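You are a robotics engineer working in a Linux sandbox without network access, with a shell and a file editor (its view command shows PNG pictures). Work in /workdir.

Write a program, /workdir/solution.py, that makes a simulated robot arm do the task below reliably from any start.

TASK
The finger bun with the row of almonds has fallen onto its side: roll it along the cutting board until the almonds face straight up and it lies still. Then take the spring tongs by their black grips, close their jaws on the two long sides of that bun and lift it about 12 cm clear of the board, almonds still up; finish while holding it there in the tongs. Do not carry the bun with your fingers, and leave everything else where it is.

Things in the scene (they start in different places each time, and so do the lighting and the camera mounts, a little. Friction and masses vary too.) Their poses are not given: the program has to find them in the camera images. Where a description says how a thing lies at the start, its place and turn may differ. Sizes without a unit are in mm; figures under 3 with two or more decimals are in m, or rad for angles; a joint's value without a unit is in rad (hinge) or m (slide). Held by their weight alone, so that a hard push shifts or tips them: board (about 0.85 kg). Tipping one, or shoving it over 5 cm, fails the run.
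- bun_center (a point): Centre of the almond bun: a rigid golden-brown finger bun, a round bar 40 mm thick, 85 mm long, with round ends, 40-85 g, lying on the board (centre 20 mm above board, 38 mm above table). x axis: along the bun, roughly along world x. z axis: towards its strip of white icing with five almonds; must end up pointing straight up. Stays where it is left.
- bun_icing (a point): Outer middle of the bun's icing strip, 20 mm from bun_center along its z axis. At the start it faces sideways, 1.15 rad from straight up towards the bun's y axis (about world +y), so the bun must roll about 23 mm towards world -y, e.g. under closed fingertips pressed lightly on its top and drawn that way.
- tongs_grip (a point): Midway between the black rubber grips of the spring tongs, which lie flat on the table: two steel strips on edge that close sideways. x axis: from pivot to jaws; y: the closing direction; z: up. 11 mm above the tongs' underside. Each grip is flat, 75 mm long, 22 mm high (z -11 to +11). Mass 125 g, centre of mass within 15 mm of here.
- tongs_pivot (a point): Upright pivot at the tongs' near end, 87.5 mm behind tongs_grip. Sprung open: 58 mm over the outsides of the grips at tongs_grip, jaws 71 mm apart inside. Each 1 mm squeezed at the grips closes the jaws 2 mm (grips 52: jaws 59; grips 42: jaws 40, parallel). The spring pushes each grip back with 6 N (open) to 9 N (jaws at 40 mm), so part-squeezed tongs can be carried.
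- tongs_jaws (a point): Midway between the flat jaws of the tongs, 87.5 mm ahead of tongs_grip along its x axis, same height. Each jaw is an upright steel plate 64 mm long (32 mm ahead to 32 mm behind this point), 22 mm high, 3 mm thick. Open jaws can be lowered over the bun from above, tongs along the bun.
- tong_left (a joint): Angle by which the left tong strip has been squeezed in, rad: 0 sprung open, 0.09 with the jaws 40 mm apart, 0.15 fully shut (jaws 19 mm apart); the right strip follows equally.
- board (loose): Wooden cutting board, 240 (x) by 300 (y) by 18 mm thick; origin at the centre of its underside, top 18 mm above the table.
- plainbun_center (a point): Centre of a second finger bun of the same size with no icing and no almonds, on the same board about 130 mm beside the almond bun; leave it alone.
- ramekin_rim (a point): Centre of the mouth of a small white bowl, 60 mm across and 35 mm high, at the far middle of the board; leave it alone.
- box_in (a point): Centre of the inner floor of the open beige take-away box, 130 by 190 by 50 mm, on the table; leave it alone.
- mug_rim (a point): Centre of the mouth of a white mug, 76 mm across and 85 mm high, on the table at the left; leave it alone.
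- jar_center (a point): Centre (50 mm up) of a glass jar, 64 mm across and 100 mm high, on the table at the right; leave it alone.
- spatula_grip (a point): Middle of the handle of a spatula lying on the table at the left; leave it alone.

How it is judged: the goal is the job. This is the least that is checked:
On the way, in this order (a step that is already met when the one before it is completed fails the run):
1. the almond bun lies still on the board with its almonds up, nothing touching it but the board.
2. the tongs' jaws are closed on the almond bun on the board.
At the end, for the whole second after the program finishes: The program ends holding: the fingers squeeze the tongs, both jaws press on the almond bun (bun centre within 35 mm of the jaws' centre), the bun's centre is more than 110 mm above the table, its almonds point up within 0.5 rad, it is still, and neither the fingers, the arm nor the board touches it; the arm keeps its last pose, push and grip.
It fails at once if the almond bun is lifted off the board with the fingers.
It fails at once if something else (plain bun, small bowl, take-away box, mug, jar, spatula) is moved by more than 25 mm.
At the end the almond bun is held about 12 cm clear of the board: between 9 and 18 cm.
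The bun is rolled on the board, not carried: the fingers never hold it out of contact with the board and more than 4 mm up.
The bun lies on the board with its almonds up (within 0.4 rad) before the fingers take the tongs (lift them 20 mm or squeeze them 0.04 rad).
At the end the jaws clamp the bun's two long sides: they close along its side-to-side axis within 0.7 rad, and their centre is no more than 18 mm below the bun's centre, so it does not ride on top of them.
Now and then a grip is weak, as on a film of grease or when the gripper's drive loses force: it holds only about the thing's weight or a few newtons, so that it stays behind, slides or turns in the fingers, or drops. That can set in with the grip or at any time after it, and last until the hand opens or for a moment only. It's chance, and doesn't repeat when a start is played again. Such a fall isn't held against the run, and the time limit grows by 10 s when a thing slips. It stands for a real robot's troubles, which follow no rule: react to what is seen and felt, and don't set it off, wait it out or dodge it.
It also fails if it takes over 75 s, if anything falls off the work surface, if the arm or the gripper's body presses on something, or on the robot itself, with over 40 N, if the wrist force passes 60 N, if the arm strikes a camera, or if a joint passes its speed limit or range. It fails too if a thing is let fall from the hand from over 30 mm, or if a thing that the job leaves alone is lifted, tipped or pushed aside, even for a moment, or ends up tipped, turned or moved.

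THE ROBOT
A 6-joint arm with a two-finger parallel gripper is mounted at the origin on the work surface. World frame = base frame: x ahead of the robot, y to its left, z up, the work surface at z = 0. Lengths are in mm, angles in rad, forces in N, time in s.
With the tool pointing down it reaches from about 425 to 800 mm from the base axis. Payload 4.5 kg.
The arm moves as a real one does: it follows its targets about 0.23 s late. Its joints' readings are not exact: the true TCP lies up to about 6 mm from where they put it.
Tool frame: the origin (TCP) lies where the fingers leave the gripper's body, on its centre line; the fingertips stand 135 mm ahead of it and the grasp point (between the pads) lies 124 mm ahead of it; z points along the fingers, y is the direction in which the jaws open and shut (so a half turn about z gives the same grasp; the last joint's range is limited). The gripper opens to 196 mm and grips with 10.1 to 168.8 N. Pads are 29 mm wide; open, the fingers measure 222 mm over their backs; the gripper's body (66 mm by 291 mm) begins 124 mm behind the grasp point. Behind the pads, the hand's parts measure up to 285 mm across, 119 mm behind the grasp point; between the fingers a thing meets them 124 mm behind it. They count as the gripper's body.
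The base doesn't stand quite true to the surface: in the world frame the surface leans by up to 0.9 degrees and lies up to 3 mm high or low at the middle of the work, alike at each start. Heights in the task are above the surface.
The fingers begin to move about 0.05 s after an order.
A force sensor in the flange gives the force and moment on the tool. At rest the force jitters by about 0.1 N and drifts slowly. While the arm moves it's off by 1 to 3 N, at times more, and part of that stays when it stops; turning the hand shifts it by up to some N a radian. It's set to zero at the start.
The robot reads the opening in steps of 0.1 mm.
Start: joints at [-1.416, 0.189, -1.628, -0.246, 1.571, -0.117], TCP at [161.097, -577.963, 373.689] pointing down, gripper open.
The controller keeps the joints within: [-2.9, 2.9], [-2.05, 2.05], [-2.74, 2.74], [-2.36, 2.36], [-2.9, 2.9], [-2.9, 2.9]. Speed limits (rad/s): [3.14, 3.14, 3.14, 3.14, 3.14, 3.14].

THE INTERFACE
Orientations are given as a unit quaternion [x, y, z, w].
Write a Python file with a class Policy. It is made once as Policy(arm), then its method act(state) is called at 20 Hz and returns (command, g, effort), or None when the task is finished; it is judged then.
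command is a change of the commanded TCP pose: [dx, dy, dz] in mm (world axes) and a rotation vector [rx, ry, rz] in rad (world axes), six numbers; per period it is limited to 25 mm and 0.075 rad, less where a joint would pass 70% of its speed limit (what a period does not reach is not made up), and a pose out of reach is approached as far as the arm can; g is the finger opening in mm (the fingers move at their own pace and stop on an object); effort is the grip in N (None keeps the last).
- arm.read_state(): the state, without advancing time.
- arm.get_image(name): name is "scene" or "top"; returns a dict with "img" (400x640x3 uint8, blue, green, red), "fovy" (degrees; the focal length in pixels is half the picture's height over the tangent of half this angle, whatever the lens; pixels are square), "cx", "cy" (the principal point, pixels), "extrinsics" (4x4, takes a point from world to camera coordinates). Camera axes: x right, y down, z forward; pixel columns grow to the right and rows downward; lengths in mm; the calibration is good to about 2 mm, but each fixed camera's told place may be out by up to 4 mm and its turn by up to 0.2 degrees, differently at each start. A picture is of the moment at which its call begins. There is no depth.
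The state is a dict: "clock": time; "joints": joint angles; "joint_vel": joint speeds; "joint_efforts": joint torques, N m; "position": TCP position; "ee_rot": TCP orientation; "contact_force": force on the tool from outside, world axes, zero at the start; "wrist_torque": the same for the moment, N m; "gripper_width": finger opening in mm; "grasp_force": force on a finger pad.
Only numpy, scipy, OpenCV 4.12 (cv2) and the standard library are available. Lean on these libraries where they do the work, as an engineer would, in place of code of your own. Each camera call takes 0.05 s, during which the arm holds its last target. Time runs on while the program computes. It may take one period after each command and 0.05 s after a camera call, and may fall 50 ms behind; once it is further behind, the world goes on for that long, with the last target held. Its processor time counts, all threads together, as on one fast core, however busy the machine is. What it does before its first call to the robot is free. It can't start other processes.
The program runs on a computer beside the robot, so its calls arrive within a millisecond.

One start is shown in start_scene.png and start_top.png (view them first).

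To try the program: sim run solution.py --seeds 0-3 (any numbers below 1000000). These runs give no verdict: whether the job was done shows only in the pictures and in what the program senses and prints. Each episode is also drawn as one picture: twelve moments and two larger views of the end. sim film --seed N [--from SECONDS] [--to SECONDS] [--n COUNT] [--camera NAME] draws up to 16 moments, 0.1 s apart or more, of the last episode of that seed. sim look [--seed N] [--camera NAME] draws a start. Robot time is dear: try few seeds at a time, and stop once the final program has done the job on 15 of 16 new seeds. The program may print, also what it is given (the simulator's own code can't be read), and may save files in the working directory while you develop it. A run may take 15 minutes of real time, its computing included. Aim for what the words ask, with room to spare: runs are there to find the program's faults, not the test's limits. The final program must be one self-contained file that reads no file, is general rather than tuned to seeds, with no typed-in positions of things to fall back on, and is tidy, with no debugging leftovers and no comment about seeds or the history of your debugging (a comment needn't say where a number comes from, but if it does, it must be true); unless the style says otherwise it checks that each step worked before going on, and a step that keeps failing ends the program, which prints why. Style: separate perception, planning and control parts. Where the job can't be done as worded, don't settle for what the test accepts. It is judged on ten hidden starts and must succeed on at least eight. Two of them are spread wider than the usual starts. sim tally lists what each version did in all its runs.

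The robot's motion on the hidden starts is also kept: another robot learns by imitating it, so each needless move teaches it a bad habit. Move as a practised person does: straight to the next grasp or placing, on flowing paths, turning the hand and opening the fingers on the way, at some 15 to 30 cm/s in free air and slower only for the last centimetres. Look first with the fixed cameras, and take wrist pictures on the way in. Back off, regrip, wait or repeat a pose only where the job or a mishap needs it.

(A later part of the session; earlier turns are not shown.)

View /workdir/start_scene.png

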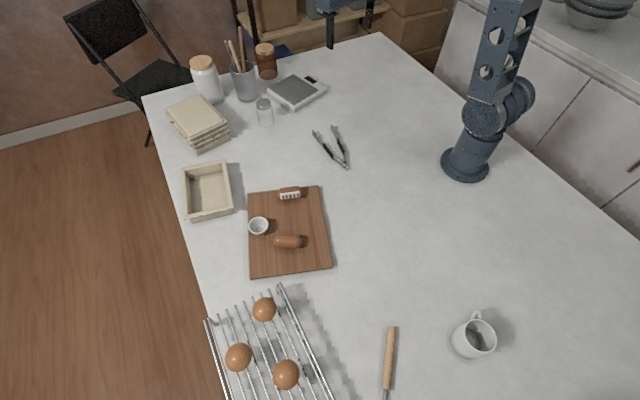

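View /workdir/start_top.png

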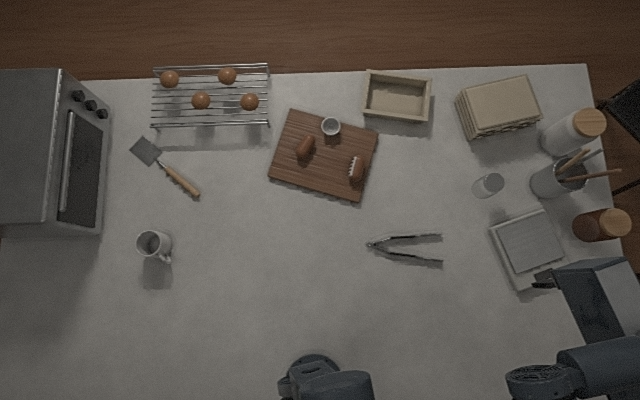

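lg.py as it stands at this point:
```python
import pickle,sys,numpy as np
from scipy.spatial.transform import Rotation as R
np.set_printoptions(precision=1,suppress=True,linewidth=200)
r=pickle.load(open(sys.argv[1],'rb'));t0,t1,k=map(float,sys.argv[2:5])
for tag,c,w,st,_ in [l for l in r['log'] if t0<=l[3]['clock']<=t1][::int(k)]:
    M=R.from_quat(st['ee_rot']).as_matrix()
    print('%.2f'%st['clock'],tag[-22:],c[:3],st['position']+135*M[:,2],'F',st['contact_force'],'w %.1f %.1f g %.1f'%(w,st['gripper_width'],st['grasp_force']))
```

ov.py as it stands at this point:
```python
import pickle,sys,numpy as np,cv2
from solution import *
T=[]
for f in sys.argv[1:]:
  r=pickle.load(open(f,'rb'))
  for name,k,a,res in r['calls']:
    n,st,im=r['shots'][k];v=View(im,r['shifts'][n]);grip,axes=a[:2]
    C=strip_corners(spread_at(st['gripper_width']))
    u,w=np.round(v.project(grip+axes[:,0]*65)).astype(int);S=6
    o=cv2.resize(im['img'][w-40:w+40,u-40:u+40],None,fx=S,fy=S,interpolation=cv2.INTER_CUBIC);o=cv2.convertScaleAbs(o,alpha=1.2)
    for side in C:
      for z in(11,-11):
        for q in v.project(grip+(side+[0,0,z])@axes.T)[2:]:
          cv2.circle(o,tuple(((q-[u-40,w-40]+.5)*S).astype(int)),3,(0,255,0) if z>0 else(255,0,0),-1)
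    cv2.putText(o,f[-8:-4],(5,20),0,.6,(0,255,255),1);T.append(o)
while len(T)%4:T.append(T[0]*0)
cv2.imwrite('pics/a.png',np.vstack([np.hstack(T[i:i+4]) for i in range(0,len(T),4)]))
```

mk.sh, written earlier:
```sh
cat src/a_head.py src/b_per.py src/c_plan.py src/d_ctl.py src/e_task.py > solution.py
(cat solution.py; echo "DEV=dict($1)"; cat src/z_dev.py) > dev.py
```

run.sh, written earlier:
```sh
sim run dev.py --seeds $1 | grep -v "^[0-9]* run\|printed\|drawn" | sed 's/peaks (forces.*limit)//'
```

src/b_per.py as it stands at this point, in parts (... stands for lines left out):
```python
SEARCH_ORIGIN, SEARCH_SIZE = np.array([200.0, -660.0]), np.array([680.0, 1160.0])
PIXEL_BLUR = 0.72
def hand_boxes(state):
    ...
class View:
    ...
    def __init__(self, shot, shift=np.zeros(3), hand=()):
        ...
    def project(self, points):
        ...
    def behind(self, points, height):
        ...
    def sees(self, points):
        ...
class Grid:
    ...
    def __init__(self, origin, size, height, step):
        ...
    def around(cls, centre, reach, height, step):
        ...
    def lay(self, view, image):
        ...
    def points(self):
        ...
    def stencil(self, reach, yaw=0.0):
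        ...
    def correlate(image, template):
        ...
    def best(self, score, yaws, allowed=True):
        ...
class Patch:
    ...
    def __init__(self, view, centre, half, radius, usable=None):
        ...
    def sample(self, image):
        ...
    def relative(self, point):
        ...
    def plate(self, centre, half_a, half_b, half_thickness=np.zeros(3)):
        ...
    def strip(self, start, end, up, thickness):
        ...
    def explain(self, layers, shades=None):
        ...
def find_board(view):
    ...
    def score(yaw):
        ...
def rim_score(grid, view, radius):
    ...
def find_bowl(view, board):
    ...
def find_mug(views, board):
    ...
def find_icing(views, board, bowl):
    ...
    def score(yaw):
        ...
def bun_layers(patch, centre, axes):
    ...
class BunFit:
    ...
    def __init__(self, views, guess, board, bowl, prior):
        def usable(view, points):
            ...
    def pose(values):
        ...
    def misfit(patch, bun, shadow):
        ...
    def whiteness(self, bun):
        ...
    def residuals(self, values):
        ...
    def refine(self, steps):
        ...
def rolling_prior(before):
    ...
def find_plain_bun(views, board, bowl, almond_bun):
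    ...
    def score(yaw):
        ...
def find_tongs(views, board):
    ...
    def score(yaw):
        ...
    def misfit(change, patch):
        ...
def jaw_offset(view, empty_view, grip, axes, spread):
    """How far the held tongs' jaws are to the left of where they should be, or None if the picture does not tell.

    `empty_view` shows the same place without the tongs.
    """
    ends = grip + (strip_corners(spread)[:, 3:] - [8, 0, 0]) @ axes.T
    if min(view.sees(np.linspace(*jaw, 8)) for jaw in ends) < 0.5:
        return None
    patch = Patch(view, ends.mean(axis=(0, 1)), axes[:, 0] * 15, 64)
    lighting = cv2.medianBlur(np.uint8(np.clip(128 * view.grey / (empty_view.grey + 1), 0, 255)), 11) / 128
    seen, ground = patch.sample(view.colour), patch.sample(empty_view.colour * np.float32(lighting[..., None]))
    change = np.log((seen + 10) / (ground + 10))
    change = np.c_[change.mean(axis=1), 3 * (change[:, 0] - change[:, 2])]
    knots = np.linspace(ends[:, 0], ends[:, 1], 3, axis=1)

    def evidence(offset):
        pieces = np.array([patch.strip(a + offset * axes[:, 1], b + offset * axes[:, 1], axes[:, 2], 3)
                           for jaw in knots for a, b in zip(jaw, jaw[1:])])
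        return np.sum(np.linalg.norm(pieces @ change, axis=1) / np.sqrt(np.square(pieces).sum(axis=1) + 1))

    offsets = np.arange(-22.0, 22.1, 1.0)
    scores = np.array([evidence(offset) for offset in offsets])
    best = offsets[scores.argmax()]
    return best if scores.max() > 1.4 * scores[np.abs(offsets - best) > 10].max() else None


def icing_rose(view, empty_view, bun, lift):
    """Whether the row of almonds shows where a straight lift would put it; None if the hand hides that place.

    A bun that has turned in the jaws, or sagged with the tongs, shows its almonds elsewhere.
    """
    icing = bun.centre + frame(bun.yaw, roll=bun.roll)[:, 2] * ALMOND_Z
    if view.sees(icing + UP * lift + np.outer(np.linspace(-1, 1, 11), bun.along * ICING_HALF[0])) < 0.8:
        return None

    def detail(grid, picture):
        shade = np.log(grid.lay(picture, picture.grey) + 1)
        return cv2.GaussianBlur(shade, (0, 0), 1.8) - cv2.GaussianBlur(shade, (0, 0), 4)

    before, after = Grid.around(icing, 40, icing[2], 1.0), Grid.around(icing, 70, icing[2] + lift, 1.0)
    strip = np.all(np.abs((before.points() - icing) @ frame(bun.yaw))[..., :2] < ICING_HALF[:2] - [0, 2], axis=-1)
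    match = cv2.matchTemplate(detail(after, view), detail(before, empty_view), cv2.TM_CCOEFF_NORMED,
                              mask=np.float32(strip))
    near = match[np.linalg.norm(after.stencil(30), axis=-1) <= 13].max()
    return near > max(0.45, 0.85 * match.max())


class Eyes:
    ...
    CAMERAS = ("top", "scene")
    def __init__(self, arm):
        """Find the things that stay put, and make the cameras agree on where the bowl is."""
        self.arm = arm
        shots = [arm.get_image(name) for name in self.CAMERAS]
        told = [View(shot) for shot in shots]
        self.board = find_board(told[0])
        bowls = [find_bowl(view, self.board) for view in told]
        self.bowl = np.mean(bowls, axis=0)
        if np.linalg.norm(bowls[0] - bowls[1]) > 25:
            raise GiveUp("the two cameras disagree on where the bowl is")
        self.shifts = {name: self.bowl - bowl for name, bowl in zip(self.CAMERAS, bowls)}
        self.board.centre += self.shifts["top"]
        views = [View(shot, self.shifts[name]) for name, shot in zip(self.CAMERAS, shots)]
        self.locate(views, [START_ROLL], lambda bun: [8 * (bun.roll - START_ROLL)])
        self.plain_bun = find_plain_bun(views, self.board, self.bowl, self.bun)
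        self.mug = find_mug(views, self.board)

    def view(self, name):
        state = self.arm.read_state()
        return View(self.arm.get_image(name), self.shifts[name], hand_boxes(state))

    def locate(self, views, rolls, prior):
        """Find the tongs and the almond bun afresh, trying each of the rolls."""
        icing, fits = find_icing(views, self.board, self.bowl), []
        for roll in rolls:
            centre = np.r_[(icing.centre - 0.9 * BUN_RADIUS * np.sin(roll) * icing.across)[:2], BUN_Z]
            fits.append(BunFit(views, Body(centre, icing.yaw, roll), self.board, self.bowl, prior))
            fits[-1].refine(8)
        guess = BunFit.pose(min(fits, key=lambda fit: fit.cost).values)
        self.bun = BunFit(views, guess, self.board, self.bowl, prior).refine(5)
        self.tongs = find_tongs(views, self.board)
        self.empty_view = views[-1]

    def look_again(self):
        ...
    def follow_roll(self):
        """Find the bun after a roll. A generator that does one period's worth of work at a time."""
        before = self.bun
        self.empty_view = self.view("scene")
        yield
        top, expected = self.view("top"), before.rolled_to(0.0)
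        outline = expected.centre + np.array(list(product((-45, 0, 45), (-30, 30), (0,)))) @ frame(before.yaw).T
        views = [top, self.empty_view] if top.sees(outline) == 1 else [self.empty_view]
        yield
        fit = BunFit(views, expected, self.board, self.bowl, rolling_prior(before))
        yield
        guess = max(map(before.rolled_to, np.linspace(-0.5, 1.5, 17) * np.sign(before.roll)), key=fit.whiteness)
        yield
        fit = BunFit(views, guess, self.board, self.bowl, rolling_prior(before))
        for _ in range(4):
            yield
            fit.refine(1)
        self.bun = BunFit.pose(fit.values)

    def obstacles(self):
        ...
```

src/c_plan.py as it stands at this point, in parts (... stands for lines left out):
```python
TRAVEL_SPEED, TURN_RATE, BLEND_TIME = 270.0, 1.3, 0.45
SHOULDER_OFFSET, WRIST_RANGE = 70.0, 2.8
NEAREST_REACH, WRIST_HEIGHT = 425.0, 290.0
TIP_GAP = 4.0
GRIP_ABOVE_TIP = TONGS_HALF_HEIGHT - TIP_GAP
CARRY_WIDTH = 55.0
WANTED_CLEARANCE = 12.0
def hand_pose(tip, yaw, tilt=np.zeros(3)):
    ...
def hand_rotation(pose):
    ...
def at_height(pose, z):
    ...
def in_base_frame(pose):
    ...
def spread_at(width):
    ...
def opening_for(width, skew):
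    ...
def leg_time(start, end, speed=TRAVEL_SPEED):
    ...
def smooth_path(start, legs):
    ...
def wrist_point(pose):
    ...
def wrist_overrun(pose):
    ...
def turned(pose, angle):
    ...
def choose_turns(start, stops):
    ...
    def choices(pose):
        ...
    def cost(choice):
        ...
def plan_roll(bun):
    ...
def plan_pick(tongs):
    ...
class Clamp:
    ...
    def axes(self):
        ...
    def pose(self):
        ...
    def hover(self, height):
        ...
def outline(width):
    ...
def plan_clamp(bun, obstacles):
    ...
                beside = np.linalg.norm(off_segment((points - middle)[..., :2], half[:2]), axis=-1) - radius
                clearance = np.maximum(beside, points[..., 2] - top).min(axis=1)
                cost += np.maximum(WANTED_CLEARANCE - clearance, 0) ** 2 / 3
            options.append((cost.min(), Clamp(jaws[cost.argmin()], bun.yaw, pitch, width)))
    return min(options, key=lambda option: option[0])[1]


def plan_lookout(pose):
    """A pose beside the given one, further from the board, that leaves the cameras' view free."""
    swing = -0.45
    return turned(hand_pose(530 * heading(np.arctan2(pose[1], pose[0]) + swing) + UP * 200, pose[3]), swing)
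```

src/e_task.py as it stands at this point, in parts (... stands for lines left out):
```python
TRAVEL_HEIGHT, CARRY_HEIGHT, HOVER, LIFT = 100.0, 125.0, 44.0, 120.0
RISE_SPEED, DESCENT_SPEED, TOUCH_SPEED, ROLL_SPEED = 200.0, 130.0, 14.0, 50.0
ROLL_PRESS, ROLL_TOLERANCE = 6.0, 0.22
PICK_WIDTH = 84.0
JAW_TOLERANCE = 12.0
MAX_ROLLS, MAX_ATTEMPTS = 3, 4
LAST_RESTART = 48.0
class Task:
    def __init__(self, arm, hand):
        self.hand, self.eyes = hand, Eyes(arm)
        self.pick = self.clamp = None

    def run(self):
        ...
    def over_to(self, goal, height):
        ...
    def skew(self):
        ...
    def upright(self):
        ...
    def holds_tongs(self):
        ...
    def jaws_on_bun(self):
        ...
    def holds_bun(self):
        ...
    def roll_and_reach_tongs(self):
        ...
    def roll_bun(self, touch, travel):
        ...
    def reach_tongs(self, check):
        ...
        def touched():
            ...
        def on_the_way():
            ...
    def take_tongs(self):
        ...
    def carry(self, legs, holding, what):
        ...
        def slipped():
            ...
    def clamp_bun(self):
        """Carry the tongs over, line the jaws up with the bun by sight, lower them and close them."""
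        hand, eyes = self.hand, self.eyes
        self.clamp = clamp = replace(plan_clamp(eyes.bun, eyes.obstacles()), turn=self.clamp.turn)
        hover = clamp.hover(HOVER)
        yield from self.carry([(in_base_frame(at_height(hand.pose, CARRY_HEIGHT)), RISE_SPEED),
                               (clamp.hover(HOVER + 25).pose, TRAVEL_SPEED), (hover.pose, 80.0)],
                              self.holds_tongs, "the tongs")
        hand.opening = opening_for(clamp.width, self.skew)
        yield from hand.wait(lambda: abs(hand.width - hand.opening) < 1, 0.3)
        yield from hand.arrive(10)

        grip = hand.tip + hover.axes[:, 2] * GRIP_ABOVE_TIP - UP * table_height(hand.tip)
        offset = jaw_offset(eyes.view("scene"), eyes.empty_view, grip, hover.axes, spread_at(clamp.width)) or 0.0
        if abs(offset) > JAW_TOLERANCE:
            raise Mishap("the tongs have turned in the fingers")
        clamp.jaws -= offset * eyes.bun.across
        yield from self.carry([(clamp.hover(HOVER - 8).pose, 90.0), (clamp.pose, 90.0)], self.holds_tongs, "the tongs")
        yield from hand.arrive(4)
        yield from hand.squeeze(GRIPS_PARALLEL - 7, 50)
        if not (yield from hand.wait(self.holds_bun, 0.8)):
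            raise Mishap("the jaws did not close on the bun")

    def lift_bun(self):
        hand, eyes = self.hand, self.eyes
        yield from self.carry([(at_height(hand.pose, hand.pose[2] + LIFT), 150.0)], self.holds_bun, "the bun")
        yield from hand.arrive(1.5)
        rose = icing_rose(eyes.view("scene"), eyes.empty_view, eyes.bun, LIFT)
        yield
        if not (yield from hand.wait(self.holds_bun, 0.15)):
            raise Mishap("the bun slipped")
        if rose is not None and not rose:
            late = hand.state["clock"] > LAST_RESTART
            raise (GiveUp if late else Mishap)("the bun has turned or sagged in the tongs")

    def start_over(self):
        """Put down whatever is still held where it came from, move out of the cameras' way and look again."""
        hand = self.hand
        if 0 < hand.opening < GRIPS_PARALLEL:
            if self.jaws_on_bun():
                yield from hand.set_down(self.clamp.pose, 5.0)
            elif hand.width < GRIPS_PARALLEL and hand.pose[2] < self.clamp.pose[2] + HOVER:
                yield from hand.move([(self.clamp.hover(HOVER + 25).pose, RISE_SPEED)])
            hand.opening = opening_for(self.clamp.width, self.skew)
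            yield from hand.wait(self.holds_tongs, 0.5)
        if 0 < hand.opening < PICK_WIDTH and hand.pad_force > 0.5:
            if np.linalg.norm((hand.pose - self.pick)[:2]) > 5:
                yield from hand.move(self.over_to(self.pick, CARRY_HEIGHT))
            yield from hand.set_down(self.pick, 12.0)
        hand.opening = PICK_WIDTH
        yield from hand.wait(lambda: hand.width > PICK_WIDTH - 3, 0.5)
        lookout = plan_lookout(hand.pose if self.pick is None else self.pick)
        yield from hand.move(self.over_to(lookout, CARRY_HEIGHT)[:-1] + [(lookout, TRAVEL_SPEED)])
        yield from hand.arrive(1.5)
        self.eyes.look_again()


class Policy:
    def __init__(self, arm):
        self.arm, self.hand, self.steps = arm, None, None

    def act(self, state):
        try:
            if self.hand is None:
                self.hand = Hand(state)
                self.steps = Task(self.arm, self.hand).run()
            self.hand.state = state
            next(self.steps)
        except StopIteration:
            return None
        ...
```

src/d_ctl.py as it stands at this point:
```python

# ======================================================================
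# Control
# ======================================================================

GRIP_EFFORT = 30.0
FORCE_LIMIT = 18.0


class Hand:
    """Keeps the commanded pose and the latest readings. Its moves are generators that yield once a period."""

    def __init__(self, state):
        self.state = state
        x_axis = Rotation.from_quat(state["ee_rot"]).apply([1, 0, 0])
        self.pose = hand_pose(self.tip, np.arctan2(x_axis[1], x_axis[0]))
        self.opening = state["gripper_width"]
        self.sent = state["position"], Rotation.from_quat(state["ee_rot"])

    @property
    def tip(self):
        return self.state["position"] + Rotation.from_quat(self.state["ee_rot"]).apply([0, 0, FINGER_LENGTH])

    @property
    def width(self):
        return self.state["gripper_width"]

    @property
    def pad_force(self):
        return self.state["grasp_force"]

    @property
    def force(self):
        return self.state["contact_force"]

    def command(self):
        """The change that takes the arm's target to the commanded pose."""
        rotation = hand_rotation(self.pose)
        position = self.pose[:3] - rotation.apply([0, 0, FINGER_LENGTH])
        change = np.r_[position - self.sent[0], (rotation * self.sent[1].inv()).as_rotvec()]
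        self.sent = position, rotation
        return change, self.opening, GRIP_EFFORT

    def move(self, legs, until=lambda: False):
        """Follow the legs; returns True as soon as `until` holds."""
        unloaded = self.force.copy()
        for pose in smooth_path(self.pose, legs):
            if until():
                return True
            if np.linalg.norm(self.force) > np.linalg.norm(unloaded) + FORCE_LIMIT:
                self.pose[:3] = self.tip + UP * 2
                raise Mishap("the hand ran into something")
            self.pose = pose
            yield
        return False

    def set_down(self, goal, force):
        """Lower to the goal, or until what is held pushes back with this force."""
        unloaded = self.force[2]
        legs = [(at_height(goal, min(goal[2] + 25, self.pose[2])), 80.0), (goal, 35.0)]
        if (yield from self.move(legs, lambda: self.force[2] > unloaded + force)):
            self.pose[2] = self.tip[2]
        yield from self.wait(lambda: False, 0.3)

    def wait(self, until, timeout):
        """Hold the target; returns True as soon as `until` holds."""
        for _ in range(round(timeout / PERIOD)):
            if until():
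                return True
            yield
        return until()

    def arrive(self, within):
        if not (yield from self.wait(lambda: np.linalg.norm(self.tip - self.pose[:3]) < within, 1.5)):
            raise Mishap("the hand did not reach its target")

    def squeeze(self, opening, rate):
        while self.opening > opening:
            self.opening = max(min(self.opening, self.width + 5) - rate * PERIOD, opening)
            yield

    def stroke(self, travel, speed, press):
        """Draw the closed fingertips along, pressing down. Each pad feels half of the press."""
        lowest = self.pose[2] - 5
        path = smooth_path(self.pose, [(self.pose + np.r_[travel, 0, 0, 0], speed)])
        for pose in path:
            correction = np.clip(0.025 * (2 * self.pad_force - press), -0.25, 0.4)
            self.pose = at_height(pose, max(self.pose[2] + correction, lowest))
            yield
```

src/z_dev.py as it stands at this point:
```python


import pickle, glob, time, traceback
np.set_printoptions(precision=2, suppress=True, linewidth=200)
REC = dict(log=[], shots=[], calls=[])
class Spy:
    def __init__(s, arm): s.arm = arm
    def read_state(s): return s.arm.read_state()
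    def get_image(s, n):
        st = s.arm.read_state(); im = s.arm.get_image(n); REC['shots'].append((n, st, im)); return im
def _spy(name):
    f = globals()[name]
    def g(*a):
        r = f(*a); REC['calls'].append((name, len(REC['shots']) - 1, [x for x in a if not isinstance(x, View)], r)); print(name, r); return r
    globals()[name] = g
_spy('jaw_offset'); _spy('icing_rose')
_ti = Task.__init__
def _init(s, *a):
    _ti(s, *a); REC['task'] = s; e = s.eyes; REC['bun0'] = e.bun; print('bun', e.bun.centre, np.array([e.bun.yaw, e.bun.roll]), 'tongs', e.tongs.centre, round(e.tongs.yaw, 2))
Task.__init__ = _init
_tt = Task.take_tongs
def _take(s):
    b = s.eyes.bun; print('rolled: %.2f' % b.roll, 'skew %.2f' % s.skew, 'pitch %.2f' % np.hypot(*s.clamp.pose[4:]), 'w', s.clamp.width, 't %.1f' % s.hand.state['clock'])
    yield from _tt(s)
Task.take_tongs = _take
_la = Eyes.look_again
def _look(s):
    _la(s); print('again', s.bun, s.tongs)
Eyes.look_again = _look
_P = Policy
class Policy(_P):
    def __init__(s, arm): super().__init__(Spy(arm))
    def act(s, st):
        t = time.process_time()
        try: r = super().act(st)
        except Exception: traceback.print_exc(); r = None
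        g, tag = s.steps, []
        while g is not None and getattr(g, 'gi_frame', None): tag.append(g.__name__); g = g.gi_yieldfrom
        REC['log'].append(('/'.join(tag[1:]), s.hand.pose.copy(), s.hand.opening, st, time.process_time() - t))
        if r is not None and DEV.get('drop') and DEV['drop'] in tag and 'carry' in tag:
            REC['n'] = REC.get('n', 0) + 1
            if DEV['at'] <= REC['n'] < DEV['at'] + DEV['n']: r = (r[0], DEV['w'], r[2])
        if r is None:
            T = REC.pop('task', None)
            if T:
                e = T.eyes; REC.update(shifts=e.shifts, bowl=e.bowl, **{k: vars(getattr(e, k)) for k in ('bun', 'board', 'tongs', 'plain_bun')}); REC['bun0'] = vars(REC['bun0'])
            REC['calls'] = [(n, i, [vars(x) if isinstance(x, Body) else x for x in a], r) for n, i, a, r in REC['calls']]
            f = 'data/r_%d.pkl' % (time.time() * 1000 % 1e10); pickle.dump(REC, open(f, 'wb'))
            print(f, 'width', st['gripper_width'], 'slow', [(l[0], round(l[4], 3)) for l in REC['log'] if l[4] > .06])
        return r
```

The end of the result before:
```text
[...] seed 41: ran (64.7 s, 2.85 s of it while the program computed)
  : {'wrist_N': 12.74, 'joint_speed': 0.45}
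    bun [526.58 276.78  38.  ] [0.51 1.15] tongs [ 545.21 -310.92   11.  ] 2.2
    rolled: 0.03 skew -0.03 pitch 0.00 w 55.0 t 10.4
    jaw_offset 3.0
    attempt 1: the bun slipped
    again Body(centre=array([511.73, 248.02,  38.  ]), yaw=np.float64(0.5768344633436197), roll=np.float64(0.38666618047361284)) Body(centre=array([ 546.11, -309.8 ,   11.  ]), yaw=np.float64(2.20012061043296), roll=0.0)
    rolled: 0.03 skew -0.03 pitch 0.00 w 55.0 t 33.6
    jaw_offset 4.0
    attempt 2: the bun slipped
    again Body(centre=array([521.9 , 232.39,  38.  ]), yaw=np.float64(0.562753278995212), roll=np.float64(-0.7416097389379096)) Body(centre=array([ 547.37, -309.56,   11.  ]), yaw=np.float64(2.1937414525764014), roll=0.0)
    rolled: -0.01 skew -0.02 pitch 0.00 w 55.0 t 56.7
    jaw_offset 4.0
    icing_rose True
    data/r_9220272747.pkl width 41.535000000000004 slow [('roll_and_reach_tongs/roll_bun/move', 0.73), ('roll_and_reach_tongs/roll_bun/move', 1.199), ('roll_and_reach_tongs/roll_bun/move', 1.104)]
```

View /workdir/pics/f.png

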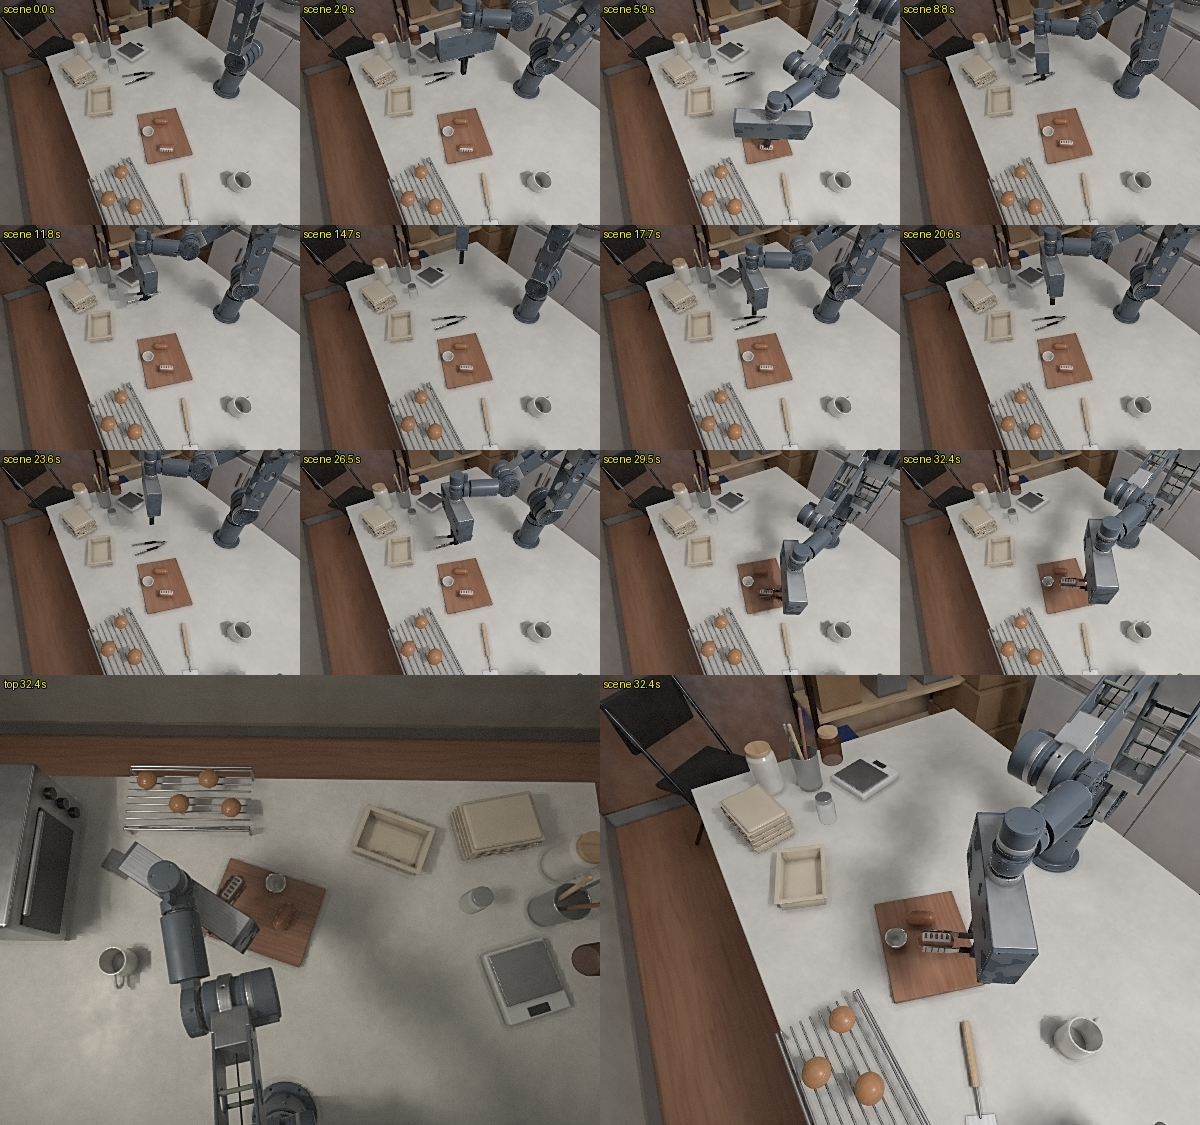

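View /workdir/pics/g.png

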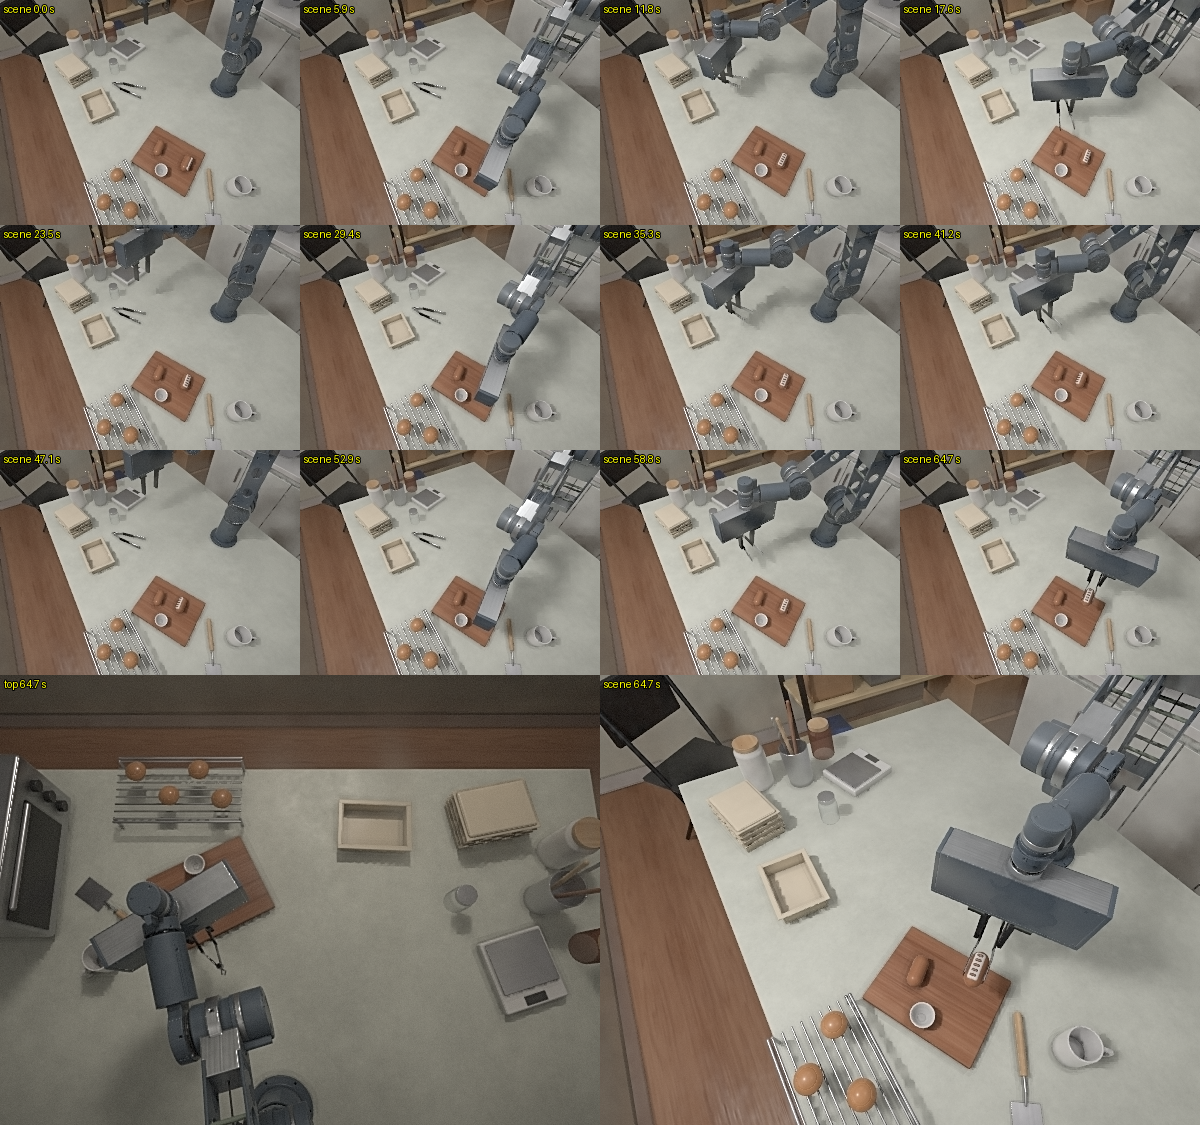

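```bash
cd /workdir; python3 lg.py data/r_9220272747.pkl 38.4 41.2 2; sed -i 's/C=strip_corners(spread_at(st\[.gripper_width.\]))/C=strip_corners(a[2])+[0,res or 0,0]/; s/  for name,k,a,res in r\[.calls.\]:/  for name,k,a,res in [c for c in r["calls"] if c[0]=="jaw_offset"][-1:]:/' ov.py; python3 ov.py $(ls data/r_* | tail -8)
```

View /workdir/pics/a.png

```text
38.44 clamp_bun/squeeze [444.4 190.2  35.3] [444.5 190.2  36.3] F [ 1.1 -2.1 -1.1] w 45.0 51.4 g 5.9
38.54 clamp_bun/squeeze [444.4 190.2  35.3] [444.5 190.2  35.9] F [ 1.  -2.6 -1. ] w 40.0 46.6 g 6.8
38.64 clamp_bun/squeeze [444.4 190.2  35.3] [444.5 190.2  35.7] F [ 0.5 -1.4 -1. ] w 35.0 41.7 g 27.0
38.74 lift_bun/carry/move [444.4 190.2  36.1] [444.6 190.2  35.6] F [ 0.7 -2.2 -0.5] w 35.0 41.7 g 29.8
38.84 lift_bun/carry/move [444.4 190.2  40.8] [444.5 190.2  35.6] F [ 0.9 -1.7 -1.2] w 35.0 52.7 g 5.7
38.94 start_over/wait [444.4 190.2  40.8] [443.9 190.   35.6] F [ 0.3 -1.1 -1.8] w 55.0 42.2 g 9.8
39.04 start_over/wait [444.4 190.2  40.8] [443.7 190.   37.4] F [ 0.7 -1.4 -1.6] w 55.0 52.3 g 5.8
39.14 start_over/move [444.4 190.2  41.8] [444.1 190.1  39.2] F [ 0.9 -2.2 -1.4] w 55.0 54.8 g 5.5
39.24 start_over/move [444.4 190.2  48. ] [444.2 190.1  40.2] F [ 1.1 -1.9 -1.4] w 55.0 55.1 g 5.5
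39.34 start_over/move [444.4 190.2  61.8] [444.2 190.1  41.7] F [ 1.  -1.8 -1.9] w 55.0 55.1 g 5.5
39.44 start_over/move [444.4 190.2  80.8] [444.1 190.1  46.4] F [ 0.7 -2.  -2.9] w 55.0 55.1 g 5.5
39.54 start_over/move [444.5 189.8 100.5] [444.3 190.2  56.3] F [ 1.  -1.9 -2.8] w 55.0 55.1 g 5.5
39.64 start_over/move [445.4 185.1 116.9] [444.8 190.2  70.9] F [ 0.7 -2.3 -2.9] w 55.0 55.1 g 5.5
39.74 start_over/move [448.3 171.2 126.4] [445.4 189.6  88. ] F [ 1.4 -1.1 -1.7] w 55.0 55.1 g 5.5
39.84 start_over/move [452.9 148.4 129.2] [446.5 185.8 104.2] F [ 1.  -0.5 -0.8] w 55.0 55.1 g 5.5
39.94 start_over/move [458.2 122.2 129.4] [448.6 175.9 116.5] F [ 0.8  0.2 -0.3] w 55.0 55.1 g 5.5
40.04 start_over/move [463.6  95.7 129.4] [452.  158.9 123.7] F [ 0.3 -0.6  1. ] w 55.0 55.1 g 5.5
40.14 start_over/move [469.   69.2 129.4] [456.5 137.2 127.2] F [ 0.9 -1.5  0.4] w 55.0 55.1 g 5.5
40.24 start_over/move [474.4  42.8 129.5] [462.  112.9 129.1] F [ 2.6 -0.9 -0.5] w 55.0 55.1 g 5.5
40.34 start_over/move [479.8  16.3 129.5] [466.9  87.3 129.4] F [ 2.2 -0.9 -1.8] w 55.0 55.1 g 5.5
40.44 start_over/move [485.1 -10.1 129.5] [472.2  61.3 130.2] F [ 0.7 -2.  -1.8] w 55.0 55.1 g 5.5
40.54 start_over/move [490.5 -36.6 129.5] [477.7  35.  130.7] F [ 0.1 -1.5 -1.4] w 55.0 55.1 g 5.5
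40.64 start_over/move [495.9 -63.  129.5] [483.    8.7 130.8] F [ 1.6 -3.9 -2.5] w 55.0 55.1 g 5.5
40.74 start_over/move [501.3 -89.5 129.6] [488.4 -17.7 130.9] F [ 0.7 -1.5 -1.2] w 55.0 55.1 g 5.5
40.84 start_over/move [ 506.7 -116.   129.6] [493.7 -44.1 131. ] F [ 1.4 -1.2 -2.7] w 55.0 55.1 g 5.5
40.94 start_over/move [ 512.1 -142.4  129.6] [499.1 -70.5 131. ] F [ 2.1 -1.5  0.1] w 55.0 55.1 g 5.5
41.04 start_over/move [ 517.4 -168.9  129.6] [504.5 -96.9 131.1] F [ 2.1 -1.3  0. ] w 55.0 55.1 g 5.5
41.14 start_over/move [ 522.8 -195.3  129.7] [ 509.8 -123.4  131.2] F [ 2.2 -2.1 -1.6] w 55.0 55.1 g 5.5
```

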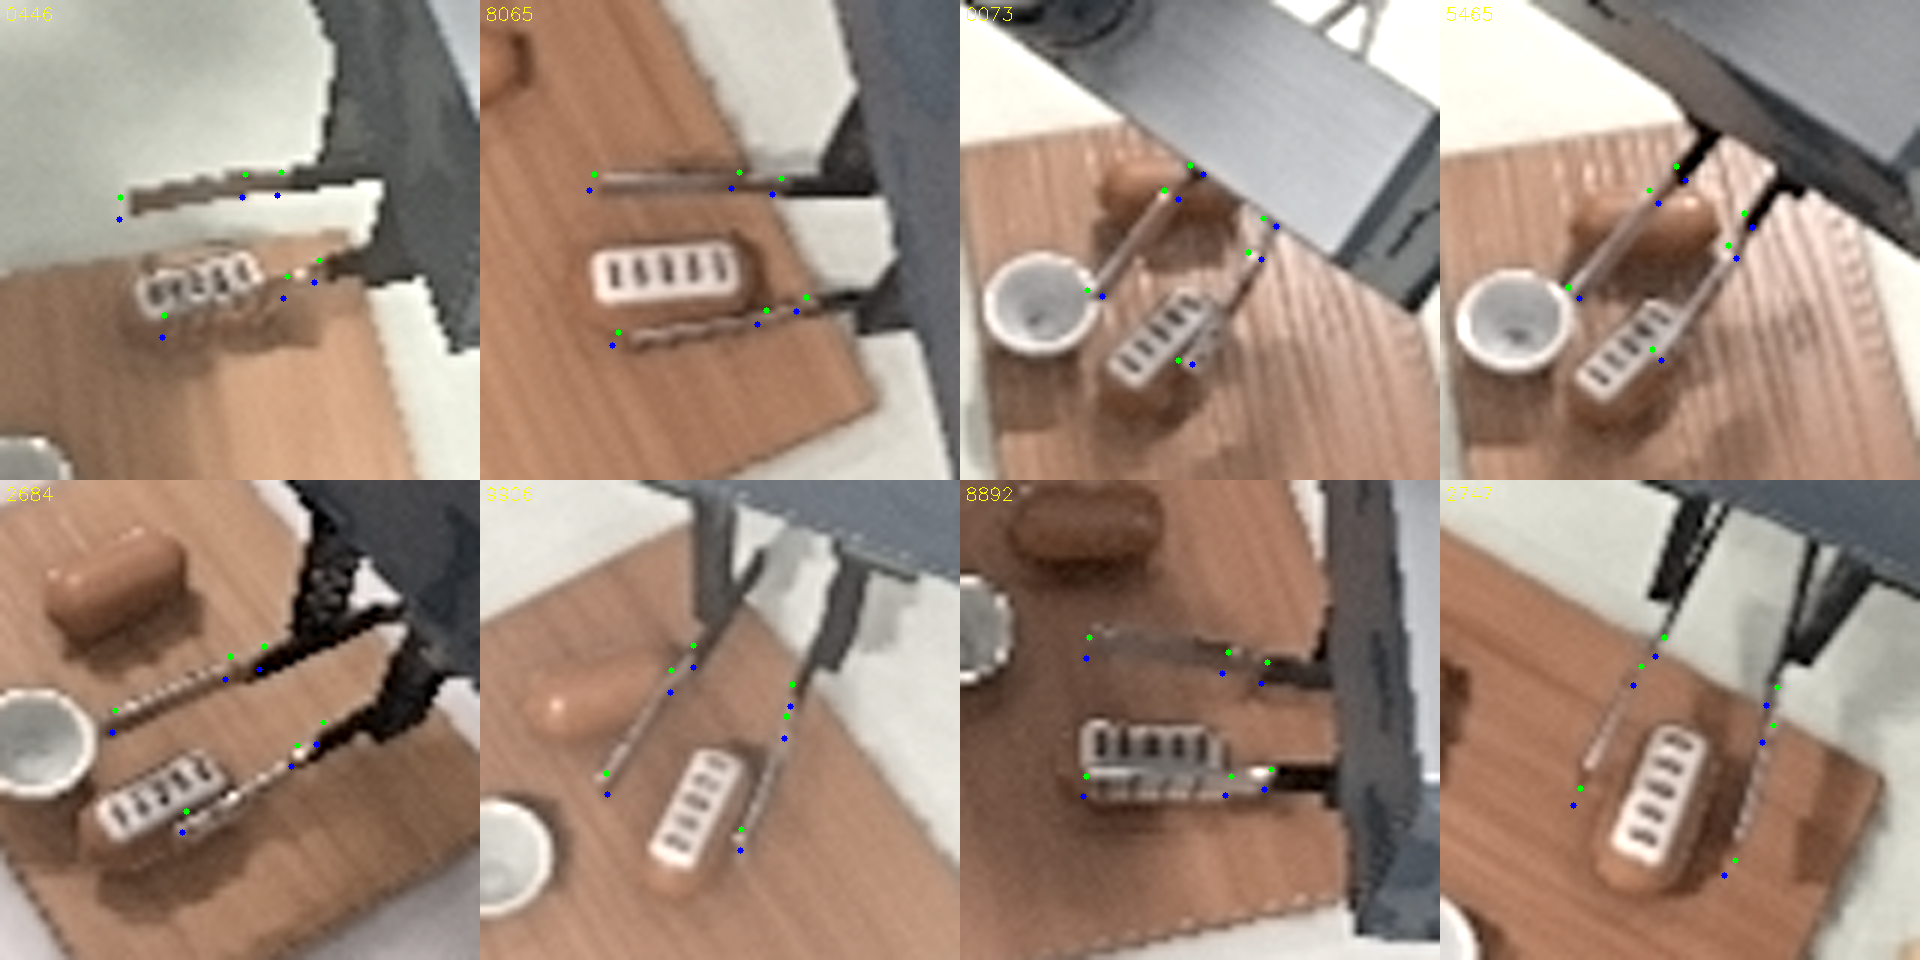

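```bash
cd /workdir; python3 - <<'E'
s=open('src/b_per.py').read()
s=s.replace('''"""How far the held tongs' jaws are to the left of where they should be, or None if the picture does not tell.

    `empty_view` shows the same place without the tongs.''','''"""How far the held tongs' jaws are to the left of where they should be, or None if they are not near there.

    `empty_view` shows the same place without the tongs. Jaws that the hand hides are taken to be in place.''')
s=s.replace('''for jaw in ends) < 0.5:
        return None''','''for jaw in ends) < 0.5:
        return 0.0''').replace("> 1.4 * scores","> 1.3 * scores")
s=s.replace("def icing_rose(view, empty_view,","def icing_rose(view, earlier_view,").replace("detail(before, empty_view)","detail(before, earlier_view)")
s=s.replace("        self.empty_view = views[-1]\n","        self.remember(views[-1])\n").replace('''        self.empty_view = self.view("scene")
''','''        self.remember(self.view("scene"))
''').replace("[top, self.empty_view] if top.sees(outline) == 1 else [self.empty_view]","[top, self.bun_view] if top.sees(outline) == 1 else [self.bun_view]")
s=s.replace('''    def locate(self''','''    def remember(self, view):
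        """Keep a scene picture of the bun, and one of its surroundings without the tongs, for later comparisons."""
        self.bun_view = view
        if self.empty_view is None or np.linalg.norm(self.tongs.centre - self.bun.centre) > 2 * TONGS_ARM:
            self.empty_view = view

    def locate(self''').replace("        self.arm = arm\n","        self.arm = arm\n        self.bun = self.tongs = self.bun_view = self.empty_view = None\n")
open('src/b_per.py','w').write(s)

s=open('src/c_plan.py').read()
s=s.replace('''def plan_lookout''','''def plan_put_back(tongs, turn, hand_yaw):
    """The hand pose that lays the held tongs where they first lay, the same way round if the last joint allows."""
    poses = {k: turned(plan_pick(tongs), turn + np.pi * k) for k in range(-4, 5)}
    return poses[min(poses, key=lambda k: 100 * abs(wrist_overrun(poses[k])) + 7 * (k % 2) + abs(poses[k][3] - hand_yaw))]


def plan_lookout''').replace('''    return poses[min(poses, key=lambda k: 100 * abs(wrist_overrun(poses[k])) + 7 * (k % 2) + abs(poses[k][3] - hand_yaw))]
''','''    costs = {k: 1000 * abs(wrist_overrun(pose)) + 7 * (k % 2) + abs(pose[3] - hand_yaw) for k, pose in poses.items()}
    return poses[min(costs, key=costs.get)]
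''')
s=s.replace('''def plan_lookout(pose):
    """A pose beside the given one, further from the board, that leaves the cameras' view free."""
    swing = -0.45
    return turned(hand_pose(530 * heading(np.arctan2(pose[1], pose[0]) + swing) + UP * 200, pose[3]), swing)
''','''def plan_lookout(tongs, pose):
    """A pose beyond the tongs' first place, out of the cameras' way, with the last joint as it is at `pose`."""
    bearing = np.arctan2(tongs.centre[1], tongs.centre[0]) - 0.45
    lookout = hand_pose(530 * heading(bearing) + UP * 200, pose[3] + bearing - np.arctan2(pose[1], pose[0]))
    return turned(lookout, wrist_overrun(lookout))
''')
open('src/c_plan.py','w').write(s)

s=open('src/e_task.py').read()
s=s.replace("        self.pick = self.clamp = None\n","        self.first_tongs = self.eyes.tongs\n        self.pick = self.clamp = None\n        self.missed_jaws = False\n")
s=s.replace("eyes.empty_view, eyes.bun, LIFT","eyes.bun_view, eyes.bun, LIFT")
a=s.index("        grip = hand.tip + hover.axes");b=s.index("        yield from self.carry([(clamp.hover(HOVER - 8)")
s=s[:a].rstrip('\n')+"\n        clamp.jaws -= self.sight_jaws(hover) * eyes.bun.across\n"+s[b:]
s=s.replace('''    def lift_bun''','''    def sight_jaws(self, hover):
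        """The jaws' sideways error. If a fresh grasp does not bring them into sight, the plan is trusted."""
        tip, eyes = self.hand.tip, self.eyes
        grip = tip + hover.axes[:, 2] * GRIP_ABOVE_TIP - UP * table_height(tip)
        offset = jaw_offset(eyes.view("scene"), eyes.empty_view, grip, hover.axes, spread_at(hover.width))
        if offset is None and self.missed_jaws:
            return 0.0
        self.missed_jaws = offset is None
        if offset is None or abs(offset) > JAW_TOLERANCE:
            raise Mishap("the tongs have turned in the fingers")
        return offset

    def lift_bun''')
a=s.index("    def start_over");b=s.index("class Policy")
s=s[:a]+'''    def start_over(self):
        """Put down whatever is still held, move out of the cameras' way and look again."""
        hand = self.hand
        yield from hand.pause(0.2)
        if 0 < hand.opening < GRIPS_PARALLEL:
            yield from self.unclamp()
        if 0 < hand.opening < PICK_WIDTH and hand.pad_force > 0.5:
            place = plan_put_back(self.first_tongs, self.clamp.turn, hand.pose[3])
            if np.linalg.norm((hand.pose - place)[:2]) > 5:
                yield from hand.move(self.over_to(place, CARRY_HEIGHT))
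            yield from hand.set_down(at_height(place, place[2]), 12.0)
        hand.opening = PICK_WIDTH
        yield from hand.wait(lambda: hand.width > PICK_WIDTH - 3, 0.5)
        lookout = plan_lookout(self.first_tongs, hand.pose)
        yield from hand.move(self.over_to(lookout, CARRY_HEIGHT)[:-1] + [(lookout, TRAVEL_SPEED)])
        yield from hand.arrive(1.5)
        self.eyes.look_again()

    def unclamp(self):
        """Open the jaws: on the board if they have the bun, clear of its neighbours if they are empty."""
        hand = self.hand
        if self.jaws_on_bun() or hand.pad_force > 0.6 * GRIP_EFFORT:
            yield from hand.set_down(self.clamp.pose, 5.0)
        elif hand.width < GRIPS_PARALLEL and hand.pose[2] < self.clamp.pose[2] + HOVER:
            yield from hand.move([(self.clamp.hover(HOVER + 25).pose, RISE_SPEED)])
        hand.opening = opening_for(self.clamp.width, self.skew)
        yield from hand.wait(self.holds_tongs, 0.5)


'''.replace("at_height(place, place[2])","place")+s[b:]
s=s.replace('''        yield from hand.wait(self.holds_tongs, 0.5)


class''','''        yield from hand.wait(self.holds_tongs, 0.5)


class''')
open('src/e_task.py','w').write(s)
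s=open('src/d_ctl.py').read()
s=s.replace("yield from self.wait(lambda: False, 0.3)","yield from self.pause(0.3)").replace("    def arrive","    def pause(self, time):\n        yield from self.wait(lambda: False, time)\n\n    def arrive")
open('src/d_ctl.py','w').write(s)
s=open('src/z_dev.py').read()
s=s.replace("DEV['drop'] in tag and 'carry' in tag:","((DEV['drop'] in tag and 'carry' in tag) or REC.get('n', 0) >= DEV['at']):")
open('src/z_dev.py','w').write(s)
E
sh mk.sh "drop='lift_bun',at=12,n=8,w=76"; sh run.sh 42; cp pics/$(ls -t pics | grep film | head -1) pics/f.png; sh run.sh 43;cp pics/$(ls -t pics | grep film | head -1) pics/g.png; sim tally | tail -2
```

View /workdir/pics/f.png

View /workdir/pics/g.png

```text
seed 42: ran (34.89 s, 1.89 s of it while the program computed)
  : {'wrist_N': 12.09, 'joint_speed': 0.56}
    bun [493.13  30.77  38.  ] [0.56 1.16] tongs [ 496.11 -185.52   11.  ] 6.17
    rolled: 0.09 skew 0.00 pitch 0.00 w 55.0 t 8.2
    jaw_offset -3.0
    attempt 1: the bun slipped
    again Body(centre=array([488.12, 190.03,  38.  ]), yaw=np.float64(0.5129326871633099), roll=np.float64(1.03291163725236)) Body(centre=array([453.15, -35.23,  29.  ]), yaw=np.float64(0.618302234404127), roll=0.0)
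    the almonds still lean by 0.91 rad
    attempt 2: a finger came down on something beside the grips
    giving up: the hand did not reach its target
    data/r_9220408571.pkl width 84.006 slow [('roll_and_reach_tongs/roll_bun/move', 0.716), ('roll_and_reach_tongs/roll_bun/move', 1.213)]
seed 43: ran (27.33 s, 1.68 s of it while the program computed)
  : {'wrist_N': 25.31, 'joint_speed': 0.5}
    bun [476.05 -13.67  38.  ] [-0.07  1.13] tongs [ 463.41 -295.57   11.  ] 0.45
    rolled: 0.01 skew 0.00 pitch 0.15 w 55.0 t 9.0
    jaw_offset 3.0
    attempt 1: the bun slipped
    again Body(centre=array([468.73, -31.75,  38.  ]), yaw=np.float64(-0.021131897863556563), roll=np.float64(0.07884271896311106)) Body(centre=array([347.35,  49.89,  11.  ]), yaw=np.float64(0.38348824853363694), roll=0.0)
    attempt 2: a finger came down on something beside the grips
    giving up: the hand did not reach its target
    data/r_9220435542.pkl width 84.006 slow [('roll_and_reach_tongs/roll_bun/move', 0.732), ('roll_and_reach_tongs/reach_tongs/move', 1.134)]
version 11, dev.py: 2 runs, on seeds 42-43; peak wrist force 25 N, highest fall 73 mm, largest shift of a thing to be left alone 9 mm
The program as it stands hasn't run.
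```

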